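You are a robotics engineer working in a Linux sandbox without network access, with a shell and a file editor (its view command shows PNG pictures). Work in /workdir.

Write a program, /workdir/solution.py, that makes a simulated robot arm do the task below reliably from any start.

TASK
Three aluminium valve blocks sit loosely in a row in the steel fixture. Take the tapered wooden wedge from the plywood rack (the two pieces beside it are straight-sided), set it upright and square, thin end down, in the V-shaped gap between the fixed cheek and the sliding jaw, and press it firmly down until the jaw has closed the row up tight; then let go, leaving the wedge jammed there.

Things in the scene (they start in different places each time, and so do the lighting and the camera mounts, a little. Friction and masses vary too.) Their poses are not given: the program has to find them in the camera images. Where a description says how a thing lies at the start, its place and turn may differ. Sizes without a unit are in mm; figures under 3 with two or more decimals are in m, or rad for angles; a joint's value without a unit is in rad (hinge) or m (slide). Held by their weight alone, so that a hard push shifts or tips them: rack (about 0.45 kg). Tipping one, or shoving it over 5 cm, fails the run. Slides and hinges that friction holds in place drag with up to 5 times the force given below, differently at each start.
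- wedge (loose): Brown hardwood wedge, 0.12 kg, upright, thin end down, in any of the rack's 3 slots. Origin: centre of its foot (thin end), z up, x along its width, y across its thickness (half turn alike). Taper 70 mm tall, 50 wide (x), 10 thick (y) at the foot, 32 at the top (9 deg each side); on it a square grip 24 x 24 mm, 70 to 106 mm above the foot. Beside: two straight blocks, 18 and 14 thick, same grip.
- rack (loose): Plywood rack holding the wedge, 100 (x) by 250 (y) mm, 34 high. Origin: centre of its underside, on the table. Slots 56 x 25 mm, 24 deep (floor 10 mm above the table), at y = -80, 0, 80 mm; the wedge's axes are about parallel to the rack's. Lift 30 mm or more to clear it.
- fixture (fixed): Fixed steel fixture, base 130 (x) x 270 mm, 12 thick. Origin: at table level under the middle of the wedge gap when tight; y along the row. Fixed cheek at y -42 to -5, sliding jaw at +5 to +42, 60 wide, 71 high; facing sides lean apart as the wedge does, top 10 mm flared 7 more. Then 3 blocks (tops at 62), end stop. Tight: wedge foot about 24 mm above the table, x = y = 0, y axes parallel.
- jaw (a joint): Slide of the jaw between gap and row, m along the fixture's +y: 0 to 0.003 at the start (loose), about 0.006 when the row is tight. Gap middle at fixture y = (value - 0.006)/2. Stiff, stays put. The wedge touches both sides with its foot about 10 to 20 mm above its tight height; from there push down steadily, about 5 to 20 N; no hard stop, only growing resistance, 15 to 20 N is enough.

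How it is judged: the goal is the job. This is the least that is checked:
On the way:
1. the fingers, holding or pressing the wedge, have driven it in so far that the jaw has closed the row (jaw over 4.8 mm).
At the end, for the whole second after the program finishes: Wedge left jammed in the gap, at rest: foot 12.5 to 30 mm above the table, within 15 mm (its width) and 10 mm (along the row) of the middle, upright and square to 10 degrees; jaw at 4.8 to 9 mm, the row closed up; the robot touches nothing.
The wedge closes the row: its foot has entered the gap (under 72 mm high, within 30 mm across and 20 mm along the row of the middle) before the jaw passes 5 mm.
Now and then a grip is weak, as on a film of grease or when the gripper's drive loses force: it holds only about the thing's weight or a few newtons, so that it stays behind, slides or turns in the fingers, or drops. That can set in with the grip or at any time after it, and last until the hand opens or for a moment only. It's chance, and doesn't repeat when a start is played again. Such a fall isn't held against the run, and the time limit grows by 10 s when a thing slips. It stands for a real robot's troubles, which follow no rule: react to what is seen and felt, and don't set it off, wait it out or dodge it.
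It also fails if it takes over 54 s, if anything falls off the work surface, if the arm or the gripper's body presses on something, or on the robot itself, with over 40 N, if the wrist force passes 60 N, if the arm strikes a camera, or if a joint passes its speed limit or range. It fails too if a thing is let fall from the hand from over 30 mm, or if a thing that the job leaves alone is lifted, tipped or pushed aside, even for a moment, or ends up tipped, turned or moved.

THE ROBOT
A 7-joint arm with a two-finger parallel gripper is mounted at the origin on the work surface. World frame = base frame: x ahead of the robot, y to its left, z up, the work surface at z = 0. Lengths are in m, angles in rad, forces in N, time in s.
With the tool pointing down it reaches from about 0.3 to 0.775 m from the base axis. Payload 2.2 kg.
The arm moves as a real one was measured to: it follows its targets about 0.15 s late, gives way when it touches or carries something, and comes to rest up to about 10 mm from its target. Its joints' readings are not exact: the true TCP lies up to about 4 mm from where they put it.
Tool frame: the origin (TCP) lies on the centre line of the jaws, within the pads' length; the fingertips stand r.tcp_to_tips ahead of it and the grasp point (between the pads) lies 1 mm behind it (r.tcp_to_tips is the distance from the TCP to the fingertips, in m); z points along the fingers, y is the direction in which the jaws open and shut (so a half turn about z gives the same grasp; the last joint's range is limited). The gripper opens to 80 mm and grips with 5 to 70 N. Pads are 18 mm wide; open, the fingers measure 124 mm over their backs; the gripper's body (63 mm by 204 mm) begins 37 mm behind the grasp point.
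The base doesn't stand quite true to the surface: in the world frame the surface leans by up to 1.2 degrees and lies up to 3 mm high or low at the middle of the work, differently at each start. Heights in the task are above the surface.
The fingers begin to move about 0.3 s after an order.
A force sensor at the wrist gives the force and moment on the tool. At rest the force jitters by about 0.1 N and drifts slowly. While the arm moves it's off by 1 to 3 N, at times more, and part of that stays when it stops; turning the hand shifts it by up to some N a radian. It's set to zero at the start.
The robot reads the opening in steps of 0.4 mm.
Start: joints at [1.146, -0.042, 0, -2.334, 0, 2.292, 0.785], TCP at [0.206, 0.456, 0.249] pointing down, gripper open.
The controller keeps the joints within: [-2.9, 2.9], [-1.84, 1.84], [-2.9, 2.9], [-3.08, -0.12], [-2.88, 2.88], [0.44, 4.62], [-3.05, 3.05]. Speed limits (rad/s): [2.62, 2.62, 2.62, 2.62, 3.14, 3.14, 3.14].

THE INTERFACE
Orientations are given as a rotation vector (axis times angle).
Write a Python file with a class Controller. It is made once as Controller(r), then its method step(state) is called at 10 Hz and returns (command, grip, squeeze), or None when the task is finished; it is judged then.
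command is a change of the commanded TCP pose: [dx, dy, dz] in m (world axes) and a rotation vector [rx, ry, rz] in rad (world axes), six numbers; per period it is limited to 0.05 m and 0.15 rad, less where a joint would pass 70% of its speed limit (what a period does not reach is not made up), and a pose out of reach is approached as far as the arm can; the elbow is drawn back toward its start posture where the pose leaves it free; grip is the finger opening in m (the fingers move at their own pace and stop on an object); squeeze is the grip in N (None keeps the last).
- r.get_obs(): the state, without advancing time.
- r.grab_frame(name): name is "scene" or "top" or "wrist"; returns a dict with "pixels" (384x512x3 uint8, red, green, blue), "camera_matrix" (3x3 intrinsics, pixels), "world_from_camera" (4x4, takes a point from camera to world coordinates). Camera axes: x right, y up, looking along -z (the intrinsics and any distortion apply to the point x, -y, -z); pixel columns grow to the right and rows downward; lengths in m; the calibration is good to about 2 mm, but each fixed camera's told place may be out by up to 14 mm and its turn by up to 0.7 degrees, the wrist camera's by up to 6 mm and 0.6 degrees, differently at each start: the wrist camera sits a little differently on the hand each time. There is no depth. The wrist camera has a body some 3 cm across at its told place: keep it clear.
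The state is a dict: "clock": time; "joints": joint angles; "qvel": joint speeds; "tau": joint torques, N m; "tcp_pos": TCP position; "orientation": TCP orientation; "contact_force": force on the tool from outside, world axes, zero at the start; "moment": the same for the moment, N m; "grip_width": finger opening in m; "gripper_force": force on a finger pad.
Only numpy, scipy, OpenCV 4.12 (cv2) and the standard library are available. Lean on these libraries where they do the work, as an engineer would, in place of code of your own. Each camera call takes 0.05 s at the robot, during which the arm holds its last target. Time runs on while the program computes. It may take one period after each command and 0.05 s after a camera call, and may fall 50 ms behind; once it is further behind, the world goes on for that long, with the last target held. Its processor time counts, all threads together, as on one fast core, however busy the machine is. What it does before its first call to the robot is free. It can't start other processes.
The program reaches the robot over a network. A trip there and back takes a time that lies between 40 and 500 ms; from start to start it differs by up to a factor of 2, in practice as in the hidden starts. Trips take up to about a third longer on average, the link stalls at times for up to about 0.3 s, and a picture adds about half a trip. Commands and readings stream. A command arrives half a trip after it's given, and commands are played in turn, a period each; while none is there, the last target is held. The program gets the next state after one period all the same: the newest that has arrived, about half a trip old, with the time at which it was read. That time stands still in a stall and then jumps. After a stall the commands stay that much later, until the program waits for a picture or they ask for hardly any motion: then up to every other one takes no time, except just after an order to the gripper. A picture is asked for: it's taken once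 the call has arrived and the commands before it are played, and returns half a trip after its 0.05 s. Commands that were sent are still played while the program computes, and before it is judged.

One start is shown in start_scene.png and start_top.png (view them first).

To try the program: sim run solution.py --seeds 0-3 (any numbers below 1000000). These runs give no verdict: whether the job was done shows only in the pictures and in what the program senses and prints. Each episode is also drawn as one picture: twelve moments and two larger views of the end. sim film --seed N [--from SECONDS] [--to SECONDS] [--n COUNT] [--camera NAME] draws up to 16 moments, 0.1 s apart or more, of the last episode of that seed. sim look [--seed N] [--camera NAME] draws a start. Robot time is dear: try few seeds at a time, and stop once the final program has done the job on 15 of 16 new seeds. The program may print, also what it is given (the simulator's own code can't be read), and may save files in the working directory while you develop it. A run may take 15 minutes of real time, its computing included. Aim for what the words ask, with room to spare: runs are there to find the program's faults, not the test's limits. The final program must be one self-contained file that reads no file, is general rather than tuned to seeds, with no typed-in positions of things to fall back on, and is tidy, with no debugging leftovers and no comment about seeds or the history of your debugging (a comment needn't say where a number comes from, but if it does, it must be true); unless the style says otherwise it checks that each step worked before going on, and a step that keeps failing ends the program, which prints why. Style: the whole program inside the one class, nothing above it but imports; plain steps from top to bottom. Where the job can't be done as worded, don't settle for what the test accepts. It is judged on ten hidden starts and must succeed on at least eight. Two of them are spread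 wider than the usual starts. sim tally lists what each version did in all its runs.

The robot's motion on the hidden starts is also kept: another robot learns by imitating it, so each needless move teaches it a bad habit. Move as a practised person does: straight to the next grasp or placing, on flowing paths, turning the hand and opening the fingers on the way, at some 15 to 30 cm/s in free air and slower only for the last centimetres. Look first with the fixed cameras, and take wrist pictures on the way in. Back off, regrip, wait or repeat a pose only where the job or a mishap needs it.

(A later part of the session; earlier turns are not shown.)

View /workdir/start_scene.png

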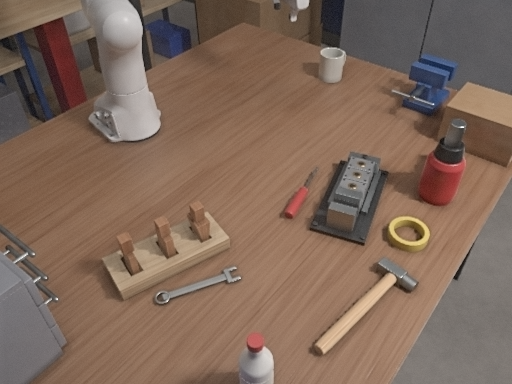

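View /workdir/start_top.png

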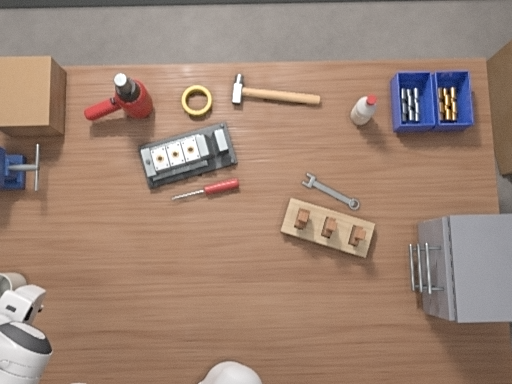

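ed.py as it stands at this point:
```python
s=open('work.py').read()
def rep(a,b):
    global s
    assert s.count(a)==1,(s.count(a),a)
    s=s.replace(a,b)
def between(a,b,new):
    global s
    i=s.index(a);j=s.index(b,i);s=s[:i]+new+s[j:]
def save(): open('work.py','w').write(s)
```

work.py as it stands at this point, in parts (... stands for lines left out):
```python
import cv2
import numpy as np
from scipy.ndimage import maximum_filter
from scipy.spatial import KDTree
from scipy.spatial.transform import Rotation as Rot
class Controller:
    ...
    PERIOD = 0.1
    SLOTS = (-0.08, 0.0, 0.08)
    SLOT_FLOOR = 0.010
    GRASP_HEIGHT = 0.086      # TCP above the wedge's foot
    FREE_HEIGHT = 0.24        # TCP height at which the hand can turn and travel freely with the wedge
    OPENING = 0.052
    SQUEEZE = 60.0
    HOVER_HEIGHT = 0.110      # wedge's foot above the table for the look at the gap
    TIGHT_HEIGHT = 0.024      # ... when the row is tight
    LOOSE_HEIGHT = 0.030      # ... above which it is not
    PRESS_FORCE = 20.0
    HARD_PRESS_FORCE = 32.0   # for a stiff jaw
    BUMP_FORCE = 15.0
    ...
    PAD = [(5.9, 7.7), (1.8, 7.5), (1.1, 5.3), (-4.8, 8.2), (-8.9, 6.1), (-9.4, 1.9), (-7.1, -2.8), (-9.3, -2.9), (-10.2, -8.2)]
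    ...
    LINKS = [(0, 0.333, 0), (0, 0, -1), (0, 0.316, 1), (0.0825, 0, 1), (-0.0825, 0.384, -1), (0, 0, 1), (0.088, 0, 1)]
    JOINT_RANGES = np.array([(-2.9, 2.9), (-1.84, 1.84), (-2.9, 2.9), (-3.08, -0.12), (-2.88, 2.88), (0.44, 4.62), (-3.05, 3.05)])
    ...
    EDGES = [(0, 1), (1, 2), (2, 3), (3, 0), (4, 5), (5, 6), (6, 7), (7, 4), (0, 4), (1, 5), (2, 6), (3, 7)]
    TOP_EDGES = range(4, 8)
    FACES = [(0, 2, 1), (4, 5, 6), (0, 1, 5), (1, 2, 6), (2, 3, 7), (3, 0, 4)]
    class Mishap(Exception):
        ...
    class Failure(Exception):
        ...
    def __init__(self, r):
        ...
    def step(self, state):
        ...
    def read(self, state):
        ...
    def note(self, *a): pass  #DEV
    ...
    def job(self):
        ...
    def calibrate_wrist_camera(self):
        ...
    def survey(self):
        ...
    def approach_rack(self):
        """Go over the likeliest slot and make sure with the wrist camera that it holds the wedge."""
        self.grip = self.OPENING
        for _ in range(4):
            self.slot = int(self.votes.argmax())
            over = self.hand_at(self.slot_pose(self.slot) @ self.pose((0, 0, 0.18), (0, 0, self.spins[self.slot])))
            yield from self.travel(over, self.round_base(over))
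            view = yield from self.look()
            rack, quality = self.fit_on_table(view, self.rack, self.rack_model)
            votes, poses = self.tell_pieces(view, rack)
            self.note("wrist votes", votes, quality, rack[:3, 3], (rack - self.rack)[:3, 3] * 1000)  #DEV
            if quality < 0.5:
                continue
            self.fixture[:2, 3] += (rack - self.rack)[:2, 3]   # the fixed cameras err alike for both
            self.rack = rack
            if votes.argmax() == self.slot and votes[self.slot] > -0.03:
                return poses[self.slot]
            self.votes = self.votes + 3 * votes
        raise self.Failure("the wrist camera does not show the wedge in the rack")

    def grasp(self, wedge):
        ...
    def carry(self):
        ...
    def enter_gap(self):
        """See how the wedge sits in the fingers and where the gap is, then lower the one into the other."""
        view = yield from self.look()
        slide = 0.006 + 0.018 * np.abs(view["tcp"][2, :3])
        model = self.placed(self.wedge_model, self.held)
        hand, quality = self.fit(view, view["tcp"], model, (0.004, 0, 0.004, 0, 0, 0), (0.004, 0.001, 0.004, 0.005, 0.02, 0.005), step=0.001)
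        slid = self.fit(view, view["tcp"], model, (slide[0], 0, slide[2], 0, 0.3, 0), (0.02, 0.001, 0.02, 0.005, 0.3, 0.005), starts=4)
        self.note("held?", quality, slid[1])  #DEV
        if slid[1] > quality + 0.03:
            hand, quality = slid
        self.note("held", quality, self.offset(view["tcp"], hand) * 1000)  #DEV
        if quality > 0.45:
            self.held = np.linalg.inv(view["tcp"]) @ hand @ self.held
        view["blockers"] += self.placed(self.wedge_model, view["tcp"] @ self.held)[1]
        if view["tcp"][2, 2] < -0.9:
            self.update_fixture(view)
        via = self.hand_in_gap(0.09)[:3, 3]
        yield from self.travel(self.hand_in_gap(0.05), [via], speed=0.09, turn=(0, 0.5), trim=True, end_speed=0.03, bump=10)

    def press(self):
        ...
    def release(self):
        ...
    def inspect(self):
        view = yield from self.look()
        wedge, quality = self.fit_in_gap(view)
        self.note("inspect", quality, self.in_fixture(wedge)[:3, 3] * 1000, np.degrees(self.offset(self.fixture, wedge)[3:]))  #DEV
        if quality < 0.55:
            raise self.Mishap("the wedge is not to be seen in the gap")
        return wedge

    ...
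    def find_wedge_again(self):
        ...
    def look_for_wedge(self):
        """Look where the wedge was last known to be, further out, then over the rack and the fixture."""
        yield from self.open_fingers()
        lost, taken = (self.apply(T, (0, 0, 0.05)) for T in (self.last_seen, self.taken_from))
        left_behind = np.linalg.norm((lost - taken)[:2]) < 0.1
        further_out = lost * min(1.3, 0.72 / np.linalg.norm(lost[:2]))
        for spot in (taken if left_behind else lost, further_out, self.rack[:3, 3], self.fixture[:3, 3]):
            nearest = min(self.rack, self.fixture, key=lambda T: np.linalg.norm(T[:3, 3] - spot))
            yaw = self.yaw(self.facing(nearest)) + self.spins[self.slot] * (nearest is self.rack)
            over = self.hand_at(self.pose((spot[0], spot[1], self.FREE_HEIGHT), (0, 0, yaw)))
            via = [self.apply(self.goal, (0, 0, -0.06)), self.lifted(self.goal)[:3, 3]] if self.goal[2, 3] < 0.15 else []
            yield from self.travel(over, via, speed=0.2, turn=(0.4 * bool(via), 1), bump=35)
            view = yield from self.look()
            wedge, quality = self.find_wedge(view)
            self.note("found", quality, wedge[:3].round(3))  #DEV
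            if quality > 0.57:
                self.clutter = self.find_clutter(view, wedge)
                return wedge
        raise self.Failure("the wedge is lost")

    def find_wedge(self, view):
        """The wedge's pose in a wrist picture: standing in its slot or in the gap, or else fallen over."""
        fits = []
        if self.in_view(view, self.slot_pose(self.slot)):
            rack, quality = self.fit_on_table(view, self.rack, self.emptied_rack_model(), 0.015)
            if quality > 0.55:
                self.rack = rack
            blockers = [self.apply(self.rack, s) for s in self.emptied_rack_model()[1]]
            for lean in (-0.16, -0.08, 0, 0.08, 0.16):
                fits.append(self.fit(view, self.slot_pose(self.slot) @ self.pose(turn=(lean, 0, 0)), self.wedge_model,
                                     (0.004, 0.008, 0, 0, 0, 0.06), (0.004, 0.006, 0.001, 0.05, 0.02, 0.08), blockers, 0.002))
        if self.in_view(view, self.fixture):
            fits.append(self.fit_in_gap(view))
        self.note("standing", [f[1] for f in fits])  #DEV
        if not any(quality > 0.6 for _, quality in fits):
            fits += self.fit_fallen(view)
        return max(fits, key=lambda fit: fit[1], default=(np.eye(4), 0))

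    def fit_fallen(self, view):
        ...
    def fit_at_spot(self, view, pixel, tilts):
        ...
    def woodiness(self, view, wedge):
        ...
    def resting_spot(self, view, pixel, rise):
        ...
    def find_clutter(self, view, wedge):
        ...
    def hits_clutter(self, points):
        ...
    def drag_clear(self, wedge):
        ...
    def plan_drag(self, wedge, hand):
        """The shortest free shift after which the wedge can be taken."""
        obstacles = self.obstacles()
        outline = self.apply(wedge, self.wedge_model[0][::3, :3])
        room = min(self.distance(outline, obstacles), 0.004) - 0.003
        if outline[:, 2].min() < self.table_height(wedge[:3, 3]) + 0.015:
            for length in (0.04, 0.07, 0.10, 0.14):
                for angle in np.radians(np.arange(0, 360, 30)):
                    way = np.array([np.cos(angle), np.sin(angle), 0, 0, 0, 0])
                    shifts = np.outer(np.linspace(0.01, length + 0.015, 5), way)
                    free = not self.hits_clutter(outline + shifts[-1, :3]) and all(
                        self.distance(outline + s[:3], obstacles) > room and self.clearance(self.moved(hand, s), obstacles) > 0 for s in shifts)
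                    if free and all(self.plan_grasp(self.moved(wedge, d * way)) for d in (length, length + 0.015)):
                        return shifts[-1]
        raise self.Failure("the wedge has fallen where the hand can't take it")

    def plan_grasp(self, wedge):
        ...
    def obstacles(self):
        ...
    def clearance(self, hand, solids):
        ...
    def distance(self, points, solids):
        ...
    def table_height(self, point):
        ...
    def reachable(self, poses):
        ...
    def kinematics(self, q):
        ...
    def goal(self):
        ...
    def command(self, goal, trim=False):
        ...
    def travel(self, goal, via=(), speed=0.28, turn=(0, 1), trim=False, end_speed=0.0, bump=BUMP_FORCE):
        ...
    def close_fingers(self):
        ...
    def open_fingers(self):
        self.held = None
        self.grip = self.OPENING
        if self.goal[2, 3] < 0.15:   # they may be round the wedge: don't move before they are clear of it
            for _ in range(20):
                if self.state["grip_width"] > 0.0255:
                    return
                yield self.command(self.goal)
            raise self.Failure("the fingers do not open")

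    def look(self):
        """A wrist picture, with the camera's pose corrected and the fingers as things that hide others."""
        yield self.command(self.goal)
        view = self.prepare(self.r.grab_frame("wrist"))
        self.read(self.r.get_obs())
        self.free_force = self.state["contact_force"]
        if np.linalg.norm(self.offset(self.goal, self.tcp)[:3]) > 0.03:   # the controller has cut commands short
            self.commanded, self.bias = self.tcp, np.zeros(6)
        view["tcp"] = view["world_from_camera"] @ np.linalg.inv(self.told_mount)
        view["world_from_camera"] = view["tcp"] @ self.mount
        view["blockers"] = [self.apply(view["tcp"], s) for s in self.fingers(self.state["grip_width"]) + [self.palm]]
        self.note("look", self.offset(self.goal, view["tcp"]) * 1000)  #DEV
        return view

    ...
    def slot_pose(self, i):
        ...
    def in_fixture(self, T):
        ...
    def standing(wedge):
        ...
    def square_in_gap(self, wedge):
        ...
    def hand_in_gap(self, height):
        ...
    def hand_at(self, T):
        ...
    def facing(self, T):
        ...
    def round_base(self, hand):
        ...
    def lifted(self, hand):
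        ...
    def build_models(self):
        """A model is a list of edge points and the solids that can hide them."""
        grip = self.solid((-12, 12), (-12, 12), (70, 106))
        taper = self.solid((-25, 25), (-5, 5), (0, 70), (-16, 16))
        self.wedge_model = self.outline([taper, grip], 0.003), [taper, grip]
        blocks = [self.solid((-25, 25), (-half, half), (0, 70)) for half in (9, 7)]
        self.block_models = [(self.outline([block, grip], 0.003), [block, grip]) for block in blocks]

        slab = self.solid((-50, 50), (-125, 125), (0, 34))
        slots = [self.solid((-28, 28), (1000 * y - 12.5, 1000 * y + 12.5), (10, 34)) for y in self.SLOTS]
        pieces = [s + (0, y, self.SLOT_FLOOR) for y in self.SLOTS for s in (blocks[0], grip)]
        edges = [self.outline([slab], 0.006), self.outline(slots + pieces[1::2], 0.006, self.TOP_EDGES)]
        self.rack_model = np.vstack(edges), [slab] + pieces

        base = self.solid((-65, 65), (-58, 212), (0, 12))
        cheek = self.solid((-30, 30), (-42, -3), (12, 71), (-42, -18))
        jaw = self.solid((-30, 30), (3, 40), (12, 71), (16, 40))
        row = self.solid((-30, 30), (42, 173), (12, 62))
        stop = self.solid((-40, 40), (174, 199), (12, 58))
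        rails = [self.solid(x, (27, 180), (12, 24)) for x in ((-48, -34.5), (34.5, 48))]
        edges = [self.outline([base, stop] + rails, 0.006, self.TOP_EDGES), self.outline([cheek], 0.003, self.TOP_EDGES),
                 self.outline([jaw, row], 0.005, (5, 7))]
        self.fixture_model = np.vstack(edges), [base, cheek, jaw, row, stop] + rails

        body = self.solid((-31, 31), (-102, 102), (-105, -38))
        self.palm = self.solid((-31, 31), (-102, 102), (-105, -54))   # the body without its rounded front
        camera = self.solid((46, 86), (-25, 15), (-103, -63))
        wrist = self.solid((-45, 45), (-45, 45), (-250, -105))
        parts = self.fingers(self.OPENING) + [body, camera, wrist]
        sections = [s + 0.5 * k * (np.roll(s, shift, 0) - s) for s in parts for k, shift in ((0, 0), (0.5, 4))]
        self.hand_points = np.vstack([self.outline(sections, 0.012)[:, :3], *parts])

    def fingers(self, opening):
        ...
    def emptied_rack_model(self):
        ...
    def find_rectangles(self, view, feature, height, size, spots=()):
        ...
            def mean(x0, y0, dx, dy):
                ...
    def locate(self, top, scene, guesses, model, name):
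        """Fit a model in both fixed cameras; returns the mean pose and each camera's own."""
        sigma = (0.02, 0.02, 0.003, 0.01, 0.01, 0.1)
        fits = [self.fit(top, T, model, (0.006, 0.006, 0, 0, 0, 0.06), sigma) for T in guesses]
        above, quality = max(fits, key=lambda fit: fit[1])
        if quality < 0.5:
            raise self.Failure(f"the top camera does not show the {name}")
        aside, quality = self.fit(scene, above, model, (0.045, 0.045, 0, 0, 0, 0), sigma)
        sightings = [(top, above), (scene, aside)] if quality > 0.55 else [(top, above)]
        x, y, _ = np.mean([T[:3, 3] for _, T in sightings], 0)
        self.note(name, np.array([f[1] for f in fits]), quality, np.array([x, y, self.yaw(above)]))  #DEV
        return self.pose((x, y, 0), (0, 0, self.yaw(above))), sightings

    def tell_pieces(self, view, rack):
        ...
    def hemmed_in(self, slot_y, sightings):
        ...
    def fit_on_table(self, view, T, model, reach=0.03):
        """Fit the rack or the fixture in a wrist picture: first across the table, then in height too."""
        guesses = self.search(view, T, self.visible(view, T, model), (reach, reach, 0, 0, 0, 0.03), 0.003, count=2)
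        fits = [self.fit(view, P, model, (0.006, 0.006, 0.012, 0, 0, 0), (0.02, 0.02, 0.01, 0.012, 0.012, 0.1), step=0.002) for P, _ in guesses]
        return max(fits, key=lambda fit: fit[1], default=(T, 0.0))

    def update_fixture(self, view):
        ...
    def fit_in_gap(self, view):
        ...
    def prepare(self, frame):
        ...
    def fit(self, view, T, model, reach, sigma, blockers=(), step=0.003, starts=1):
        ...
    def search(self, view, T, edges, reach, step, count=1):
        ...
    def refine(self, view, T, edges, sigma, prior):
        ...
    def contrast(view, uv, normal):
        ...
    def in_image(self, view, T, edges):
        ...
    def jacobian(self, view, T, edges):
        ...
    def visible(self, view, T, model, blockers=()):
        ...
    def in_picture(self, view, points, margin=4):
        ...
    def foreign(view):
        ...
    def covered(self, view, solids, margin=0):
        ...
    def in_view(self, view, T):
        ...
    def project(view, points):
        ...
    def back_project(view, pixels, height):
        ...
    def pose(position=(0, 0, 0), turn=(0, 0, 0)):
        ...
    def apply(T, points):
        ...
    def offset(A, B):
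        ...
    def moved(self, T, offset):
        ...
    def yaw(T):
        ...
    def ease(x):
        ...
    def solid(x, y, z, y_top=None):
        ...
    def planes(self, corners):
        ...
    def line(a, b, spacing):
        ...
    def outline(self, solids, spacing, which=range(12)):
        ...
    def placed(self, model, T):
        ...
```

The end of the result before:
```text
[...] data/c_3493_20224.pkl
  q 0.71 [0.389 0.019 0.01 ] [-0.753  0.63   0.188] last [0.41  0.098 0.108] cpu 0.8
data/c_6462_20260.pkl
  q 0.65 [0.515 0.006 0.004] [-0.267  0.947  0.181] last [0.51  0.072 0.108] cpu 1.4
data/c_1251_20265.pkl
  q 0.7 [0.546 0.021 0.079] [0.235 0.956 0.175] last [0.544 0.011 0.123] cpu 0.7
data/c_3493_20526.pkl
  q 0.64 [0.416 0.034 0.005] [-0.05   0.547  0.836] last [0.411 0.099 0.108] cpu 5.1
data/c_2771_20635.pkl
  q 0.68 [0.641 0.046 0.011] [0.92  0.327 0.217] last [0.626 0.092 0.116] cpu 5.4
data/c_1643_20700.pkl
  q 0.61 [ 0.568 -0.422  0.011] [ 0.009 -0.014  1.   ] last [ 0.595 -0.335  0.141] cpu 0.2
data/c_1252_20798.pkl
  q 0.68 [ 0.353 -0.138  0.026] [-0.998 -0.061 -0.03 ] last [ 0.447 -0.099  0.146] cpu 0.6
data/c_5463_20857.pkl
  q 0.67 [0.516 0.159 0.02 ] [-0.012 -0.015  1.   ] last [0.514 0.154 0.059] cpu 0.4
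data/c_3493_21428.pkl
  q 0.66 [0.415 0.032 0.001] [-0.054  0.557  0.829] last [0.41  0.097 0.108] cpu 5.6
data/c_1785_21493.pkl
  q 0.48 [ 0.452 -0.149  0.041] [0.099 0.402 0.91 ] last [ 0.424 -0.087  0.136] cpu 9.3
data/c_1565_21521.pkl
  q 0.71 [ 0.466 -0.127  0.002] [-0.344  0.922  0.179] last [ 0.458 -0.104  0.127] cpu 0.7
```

```bash
cd /workdir; python3 - <<'E'
from ed import *
rep("        if quality < 0.55:\n            raise self.Mishap(\"the wedge is not","        if quality < 0.5:\n            raise self.Mishap(\"the wedge is not")
rep('''        if not any(quality > 0.6 for _, quality in fits):''','''        fits = [(T, quality + 0.04) for T, quality in fits]   # standing is the likelier
        if not any(quality > 0.62 for _, quality in fits):''')
rep('''            if quality > 0.57:''','''            if quality > 0.58:''')
rep('''        if quality > 0.45:
            self.held''','''        if quality > 0.45:   # in too poor a picture, the pose at the grasp stands
            self.held''')
rep('''        view["blockers"] += self.placed''','''        yield self.command(self.goal)
        view["blockers"] += self.placed''') if False else None
rep('''                    free = not self.hits_clutter(outline + shifts[-1, :3]) and all(
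                        self.distance(outline + s[:3], obstacles) > room and self.clearance(self.moved(hand, s), obstacles) > 0 for s in shifts)''',
'''                    free = (not self.hits_clutter(outline + shifts[-1, :3])
                            and all(self.distance(outline + s[:3], obstacles) > room for s in shifts)
                            and all(self.clearance(self.moved(hand, s), obstacles) > 0 for s in shifts))''')
rep('''        hand, quality = self.fit(view, view["tcp"], model, (0.004, 0, 0.004, 0, 0, 0), (0.004, 0.001, 0.004, 0.005, 0.02, 0.005), step=0.001)
        slid = self.fit(view, view["tcp"], model, (slide[0], 0, slide[2], 0, 0.3, 0), (0.02, 0.001, 0.02, 0.005, 0.3, 0.005), starts=4)
''','''        hand, quality = self.fit(view, view["tcp"], model, (0.004, 0, 0.004, 0, 0, 0),
                                 (0.004, 0.001, 0.004, 0.005, 0.02, 0.005), step=0.001)
        slid = self.fit(view, view["tcp"], model, (slide[0], 0, slide[2], 0, 0.3, 0),
                        (0.02, 0.001, 0.02, 0.005, 0.3, 0.005), starts=4)
''')
rep('''        fits = [self.fit(view, P, model, (0.006, 0.006, 0.012, 0, 0, 0), (0.02, 0.02, 0.01, 0.012, 0.012, 0.1), step=0.002) for P, _ in guesses]''',
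'''        sigma = (0.02, 0.02, 0.01, 0.012, 0.012, 0.1)
        fits = [self.fit(view, P, model, (0.006, 0.006, 0.012, 0, 0, 0), sigma, step=0.002) for P, _ in guesses]''')
rep('''        camera = self.solid((46''','''        camera = self.solid((46''')
rep("        sections = [s + 0.5 * k * (np.roll(s, shift, 0) - s) for s in parts for k, shift in ((0, 0), (0.5, 4))]\n","        sections = parts + [0.75 * s + 0.25 * np.roll(s, 4, 0) for s in parts]\n")
save()
E
grep -v '#DEV' work.py | cat -s > solution.py; wc solution.py; python3 -m pyflakes solution.py 2>/dev/null; sed -n 1,300p solution.py
```

```text
  958  6425 53119 solution.py
import cv2
import numpy as np
from scipy.ndimage import maximum_filter
from scipy.spatial import KDTree
from scipy.spatial.transform import Rotation as Rot

class Controller:
    """Takes the wedge from the rack and jams it in the fixture.

    The steps are generators that yield one command a period; job() lists them in order.
    Poses are 4x4 matrices in m; the shapes of things are written in mm.
    """

    PERIOD = 0.1
    SLOTS = (-0.08, 0.0, 0.08)
    SLOT_FLOOR = 0.010
    GRASP_HEIGHT = 0.086      # TCP above the wedge's foot
    FREE_HEIGHT = 0.24        # TCP height at which the hand can turn and travel freely with the wedge
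    OPENING = 0.052
    SQUEEZE = 60.0
    HOVER_HEIGHT = 0.110      # wedge's foot above the table for the look at the gap
    TIGHT_HEIGHT = 0.024      # ... when the row is tight
    LOOSE_HEIGHT = 0.030      # ... above which it is not
    PRESS_FORCE = 20.0
    HARD_PRESS_FORCE = 32.0   # for a stiff jaw
    BUMP_FORCE = 15.0

    # Outline of a finger pad as the wrist camera sees it: tool x and z.
    PAD = [(5.9, 7.7), (1.8, 7.5), (1.1, 5.3), (-4.8, 8.2), (-8.9, 6.1), (-9.4, 1.9), (-7.1, -2.8), (-9.3, -2.9), (-10.2, -8.2)]
    # The arm: modified Denavit-Hartenberg a, d and twist in quarter turns; joint ranges.
    LINKS = [(0, 0.333, 0), (0, 0, -1), (0, 0.316, 1), (0.0825, 0, 1), (-0.0825, 0.384, -1), (0, 0, 1), (0.088, 0, 1)]
    JOINT_RANGES = np.array([(-2.9, 2.9), (-1.84, 1.84), (-2.9, 2.9), (-3.08, -0.12), (-2.88, 2.88), (0.44, 4.62), (-3.05, 3.05)])
    # Edges and faces of a solid, by the numbers of its corners.
    EDGES = [(0, 1), (1, 2), (2, 3), (3, 0), (4, 5), (5, 6), (6, 7), (7, 4), (0, 4), (1, 5), (2, 6), (3, 7)]
    TOP_EDGES = range(4, 8)
    FACES = [(0, 2, 1), (4, 5, 6), (0, 1, 5), (1, 2, 6), (2, 3, 7), (3, 0, 4)]

    class Mishap(Exception):
        """A step went wrong, and can be tried again."""

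    class Failure(Exception):
        """The job can't go on."""

    def __init__(self, r):
        cv2.setNumThreads(1)
        self.r = r
        self.grip = 0.08
        self.held = None              # the wedge's pose in the tool frame, while it is held
        self.last_seen = None         # the wedge's last known pose
        self.taken_from = None        # its pose when it was last grasped
        self.clutter = KDTree(np.empty((0, 2)))
        self.fixture_measured = False
        self.press_force = self.PRESS_FORCE
        self.bias = np.zeros(6)
        self.build_models()
        self.steps = self.job()

    def step(self, state):
        self.read(state)
        try:
            return next(self.steps, None)
        except self.Failure as why:
            print("Giving up:", why)
            return None

    def read(self, state):
        self.state = state
        self.tcp = self.pose(state["tcp_pos"], state["orientation"])

    # ------------------------------------------------------------------ the job

    def job(self):
        self.commanded = self.tcp
        self.trail = [(self.tcp, self.bias)] * 8
        self.start_joints = self.state["joints"]
        self.calibrate_wrist_camera()
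        self.survey()
        wedge = None
        for _ in range(5):
            try:
                if self.held is None:
                    if self.last_seen is None:
                        wedge = yield from self.approach_rack()
                    elif wedge is None:
                        wedge = yield from self.find_wedge_again()
                    yield from self.grasp(wedge)
                if wedge is None or not self.square_in_gap(wedge):
                    yield from self.carry()
                    yield from self.enter_gap()
                firm = yield from self.press()
                yield from self.release()
                wedge = yield from self.inspect()
                height = self.in_fixture(wedge)[2, 3]
                if firm and self.square_in_gap(wedge) and height < self.LOOSE_HEIGHT:
                    print(f"The wedge is jammed in the gap, its foot {1000 * height:.0f} mm above the table.")
                    return
                print("The wedge is not seated yet.")
                if firm:
                    self.press_force = self.HARD_PRESS_FORCE
            except self.Mishap as what:
                print("Mishap:", what)
                wedge = None
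        raise self.Failure("the wedge is still not seated after five tries")

    def calibrate_wrist_camera(self):
        """Find where the camera really sits on the hand from where it sees the finger pads."""
        view = self.prepare(self.r.grab_frame("wrist"))
        self.told_mount = np.linalg.inv(self.tcp) @ view["world_from_camera"]
        lines = []
        for side in (-1, 1):
            pad = np.insert(np.array(self.PAD) / 1000, 1, side * self.state["grip_width"] / 2, axis=1)
            pad = np.vstack([pad[0] + (0, side * 0.012, 0), pad, pad[-1] + (0, side * 0.007, 0)])
            lines += [self.line(a, b, 0.001) for a, b in zip(pad, pad[1:])]
        hand, quality = self.fit(view, self.tcp, (np.vstack(lines), []), (0.0075, 0.0075, 0.0075, 0, 0, 0),
                                 (0.01, 0.01, 0.01, 0.005, 0.005, 0.005), step=0.0015)
        self.mount = np.linalg.inv(hand) @ view["world_from_camera"] if quality > 0.6 else self.told_mount

    def survey(self):
        """Find rack and fixture with the fixed cameras, and which slot seems to hold the wedge."""
        top, scene = (self.prepare(self.r.grab_frame(name)) for name in ("top", "scene"))
        light, red, yellow = cv2.split(top["colour"])
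        wood_red = np.where(yellow > 0.4 * np.median(yellow), red, np.median(red))
        racks = self.find_rectangles(top, light - 4 * wood_red, 0.034, (0.10, 0.25), self.SLOTS)
        grey = np.clip(1 - (red + yellow) / np.median(red + yellow), 0, 1)
        base = self.find_rectangles(top, grey, 0.012, (0.13, 0.27))[0]
        fixtures = [base @ self.pose(turn=(0, 0, a)) @ self.pose((0, -0.077, 0)) for a in (0, np.pi)]
        self.fixture, _ = self.locate(top, scene, fixtures, self.fixture_model, "fixture")
        self.rack, sightings = self.locate(top, scene, racks, self.rack_model, "rack")
        self.votes = sum(self.tell_pieces(view, T)[0] for view, T in sightings)
        self.spins = [np.pi / 2 * self.hemmed_in(y, sightings) for y in self.SLOTS]   # grip crosswise where room is short

    def approach_rack(self):
        """Go over the likeliest slot and make sure with the wrist camera that it holds the wedge."""
        self.grip = self.OPENING
        for _ in range(4):
            self.slot = int(self.votes.argmax())
            over = self.hand_at(self.slot_pose(self.slot) @ self.pose((0, 0, 0.18), (0, 0, self.spins[self.slot])))
            yield from self.travel(over, self.round_base(over))
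            view = yield from self.look()
            rack, quality = self.fit_on_table(view, self.rack, self.rack_model)
            votes, poses = self.tell_pieces(view, rack)
            if quality < 0.5:
                continue
            self.fixture[:2, 3] += (rack - self.rack)[:2, 3]   # the fixed cameras err alike for both
            self.rack = rack
            if votes.argmax() == self.slot and votes[self.slot] > -0.03:
                return poses[self.slot]
            self.votes = self.votes + 3 * votes
        raise self.Failure("the wrist camera does not show the wedge in the rack")

    def grasp(self, wedge):
        self.last_seen = self.taken_from = wedge
        plan = self.plan_grasp(wedge)
        if plan is None:
            raise self.Mishap("there is no way to take the wedge")
        goal, self.flip = plan
        before = goal @ self.pose((0, 0, -0.05))
        if self.standing(wedge):
            yield from self.travel(goal, [before[:3, 3]], speed=0.15, turn=(0, 0.5), trim=True)
        else:
            yield from self.travel(self.lifted(before))
            yield from self.travel(goal, [before[:3, 3]], speed=0.12, trim=True)
        rest = self.state["contact_force"]
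        for _ in range(20):
            miss = np.abs(np.linalg.inv(goal) @ self.tcp)[:3, 3]
            if np.all(miss < (0.005, 0.004, 0.02)):
                break
            if np.linalg.norm(self.state["contact_force"] - rest) > self.BUMP_FORCE:
                raise self.Mishap("the fingers ran into something")
            yield self.command(goal, trim=True)
        else:
            raise self.Mishap("the hand did not reach the grip")
        yield from self.close_fingers()
        if self.state["gripper_force"] < 10:
            print("The grip is weak: gripping again.")
            yield from self.open_fingers()
            yield from self.close_fingers()
        self.held = np.linalg.inv(goal) @ wedge
        self.held[:3, 3] += (np.linalg.inv(self.tcp) @ goal)[:3, 3] * (1, 0, 1)

    def carry(self):
        """Lift the wedge clear, over any piece in the way, and bring it above the gap."""
        start, goal = self.goal, self.hand_in_gap(self.HOVER_HEIGHT)
        wedge = self.tcp @ self.held
        if not self.standing(wedge) or start[2, 2] > -0.9:
            yield from self.travel(self.lifted(start), bump=30)
            yield from self.travel(goal, [self.lifted(goal)[:3, 3]], speed=0.2, turn=(0, 0.8))
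            return
        way = (goal - start)[:3, 3] * (1, 1, 0)
        distance = np.linalg.norm(way)
        way /= distance + 1e-9
        pieces = [(self.slot_pose(i) - start)[:3, 3] for i in range(3) if i != self.slot]
        ahead = [p @ way for p in pieces if p @ way > 0 and abs(np.cross(p, way)[2]) < 0.08]
        foot_height = self.rack[2, 3] + (0.145 if ahead else self.HOVER_HEIGHT)
        top = start[:3, 3] + (0, 0, foot_height - wedge[2, 3])
        if distance < 0.03:
            yield from self.travel(goal, bump=35)
        else:
            via = [top] + ([top + way * min(max(ahead), distance)] if ahead else [])
            yield from self.travel(goal, via, turn=(0.12 / (distance + 0.12), 1))

    def enter_gap(self):
        """See how the wedge sits in the fingers and where the gap is, then lower the one into the other."""
        view = yield from self.look()
        slide = 0.006 + 0.018 * np.abs(view["tcp"][2, :3])
        model = self.placed(self.wedge_model, self.held)
        hand, quality = self.fit(view, view["tcp"], model, (0.004, 0, 0.004, 0, 0, 0),
                                 (0.004, 0.001, 0.004, 0.005, 0.02, 0.005), step=0.001)
        slid = self.fit(view, view["tcp"], model, (slide[0], 0, slide[2], 0, 0.3, 0),
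                        (0.02, 0.001, 0.02, 0.005, 0.3, 0.005), starts=4)
        if slid[1] > quality + 0.03:
            hand, quality = slid
        if quality > 0.45:   # in too poor a picture, the pose at the grasp stands
            self.held = np.linalg.inv(view["tcp"]) @ hand @ self.held
        view["blockers"] += self.placed(self.wedge_model, view["tcp"] @ self.held)[1]
        if view["tcp"][2, 2] < -0.9:
            self.update_fixture(view)
        via = self.hand_in_gap(0.09)[:3, 3]
        yield from self.travel(self.hand_in_gap(0.05), [via], speed=0.09, turn=(0, 0.5), trim=True, end_speed=0.03, bump=10)

    def press(self):
        """Push down, slower as the force grows and giving way sideways, until the wedge bears the full force.

        Returns whether it did.
        """
        rest = self.free_force
        goal = self.goal
        down = -self.fixture[:3, 2]
        clock = None
        for _ in range(80):
            force = self.state["contact_force"] - rest
            height = self.in_fixture(self.tcp @ self.held)[2, 3]
            wanted = self.press_force if height < self.LOOSE_HEIGHT else self.HARD_PRESS_FORCE
            if force[2] > 10 and height > 0.055:
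                raise self.Mishap("the wedge caught on the mouth of the gap")
            if force[2] > wanted:
                return True
            if height < self.TIGHT_HEIGHT - 0.014:
                print("The fingers slide on the wedge.")
                return False
            shift = np.zeros(6)
            if self.state["clock"] != clock:   # no fresh reading, no further push
                shift[:3] = down * np.clip(0.03 * (1.2 - force[2] / wanted), 0.007, 0.03) * self.PERIOD
                shift[:2] += 0.00012 * force[:2] * (force[2] > 6)
            clock = self.state["clock"]
            goal = self.moved(goal, shift)
            yield self.command(goal, trim=height > 0.048 and force[2] < 3)
        print("The force does not build up.")
        return False

    def release(self):
        """Take the load off, so that the arm doesn't spring, open the fingers and draw the hand back."""
        pressing = self.goal
        relaxed = self.moved(self.tcp, (0, 0, -0.004, 0, 0, 0))
        for share in (0.25, 0.7, 1):
            yield self.command(self.moved(pressing, share * self.offset(pressing, relaxed)))
        self.last_seen = self.tcp @ self.held
        yield from self.open_fingers()
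        if relaxed[2, 2] < -0.9:
            yield from self.travel(relaxed @ self.pose((0, 0, -0.07)))
        else:
            above = self.hand_at(self.facing(self.fixture) @ self.pose((0, 0, 0.2)))
            yield from self.travel(above, [self.apply(relaxed, (0, 0, -0.07))], speed=0.15, turn=(0.25, 1))

    def inspect(self):
        view = yield from self.look()
        wedge, quality = self.fit_in_gap(view)
        if quality < 0.5:
            raise self.Mishap("the wedge is not to be seen in the gap")
        return wedge

    # ------------------------------------------------------------------ after a mishap

    def find_wedge_again(self):
        """Find the wedge after a mishap, and see to it that the hand can take it."""
        for _ in range(3):
            wedge = yield from self.look_for_wedge()
            if not self.standing(wedge) and not self.fixture_measured:
                yield from self.travel(self.hand_at(self.facing(self.fixture) @ self.pose((0, 0, self.FREE_HEIGHT))))
                self.update_fixture((yield from self.look()))
            if self.plan_grasp(wedge) is not None:
                return wedge
            yield from self.drag_clear(wedge)
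        raise self.Failure("the wedge can't be brought within the hand's reach")

    def look_for_wedge(self):
        """Look where the wedge was last known to be, further out, then over the rack and the fixture."""
        yield from self.open_fingers()
        lost, taken = (self.apply(T, (0, 0, 0.05)) for T in (self.last_seen, self.taken_from))
        left_behind = np.linalg.norm((lost - taken)[:2]) < 0.1
        further_out = lost * min(1.3, 0.72 / np.linalg.norm(lost[:2]))
        for spot in (taken if left_behind else lost, further_out, self.rack[:3, 3], self.fixture[:3, 3]):
            nearest = min(self.rack, self.fixture, key=lambda T: np.linalg.norm(T[:3, 3] - spot))
            yaw = self.yaw(self.facing(nearest)) + self.spins[self.slot] * (nearest is self.rack)
            over = self.hand_at(self.pose((spot[0], spot[1], self.FREE_HEIGHT), (0, 0, yaw)))
            via = [self.apply(self.goal, (0, 0, -0.06)), self.lifted(self.goal)[:3, 3]] if self.goal[2, 3] < 0.15 else []
            yield from self.travel(over, via, speed=0.2, turn=(0.4 * bool(via), 1), bump=35)
            view = yield from self.look()
            wedge, quality = self.find_wedge(view)
            if quality > 0.58:
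```

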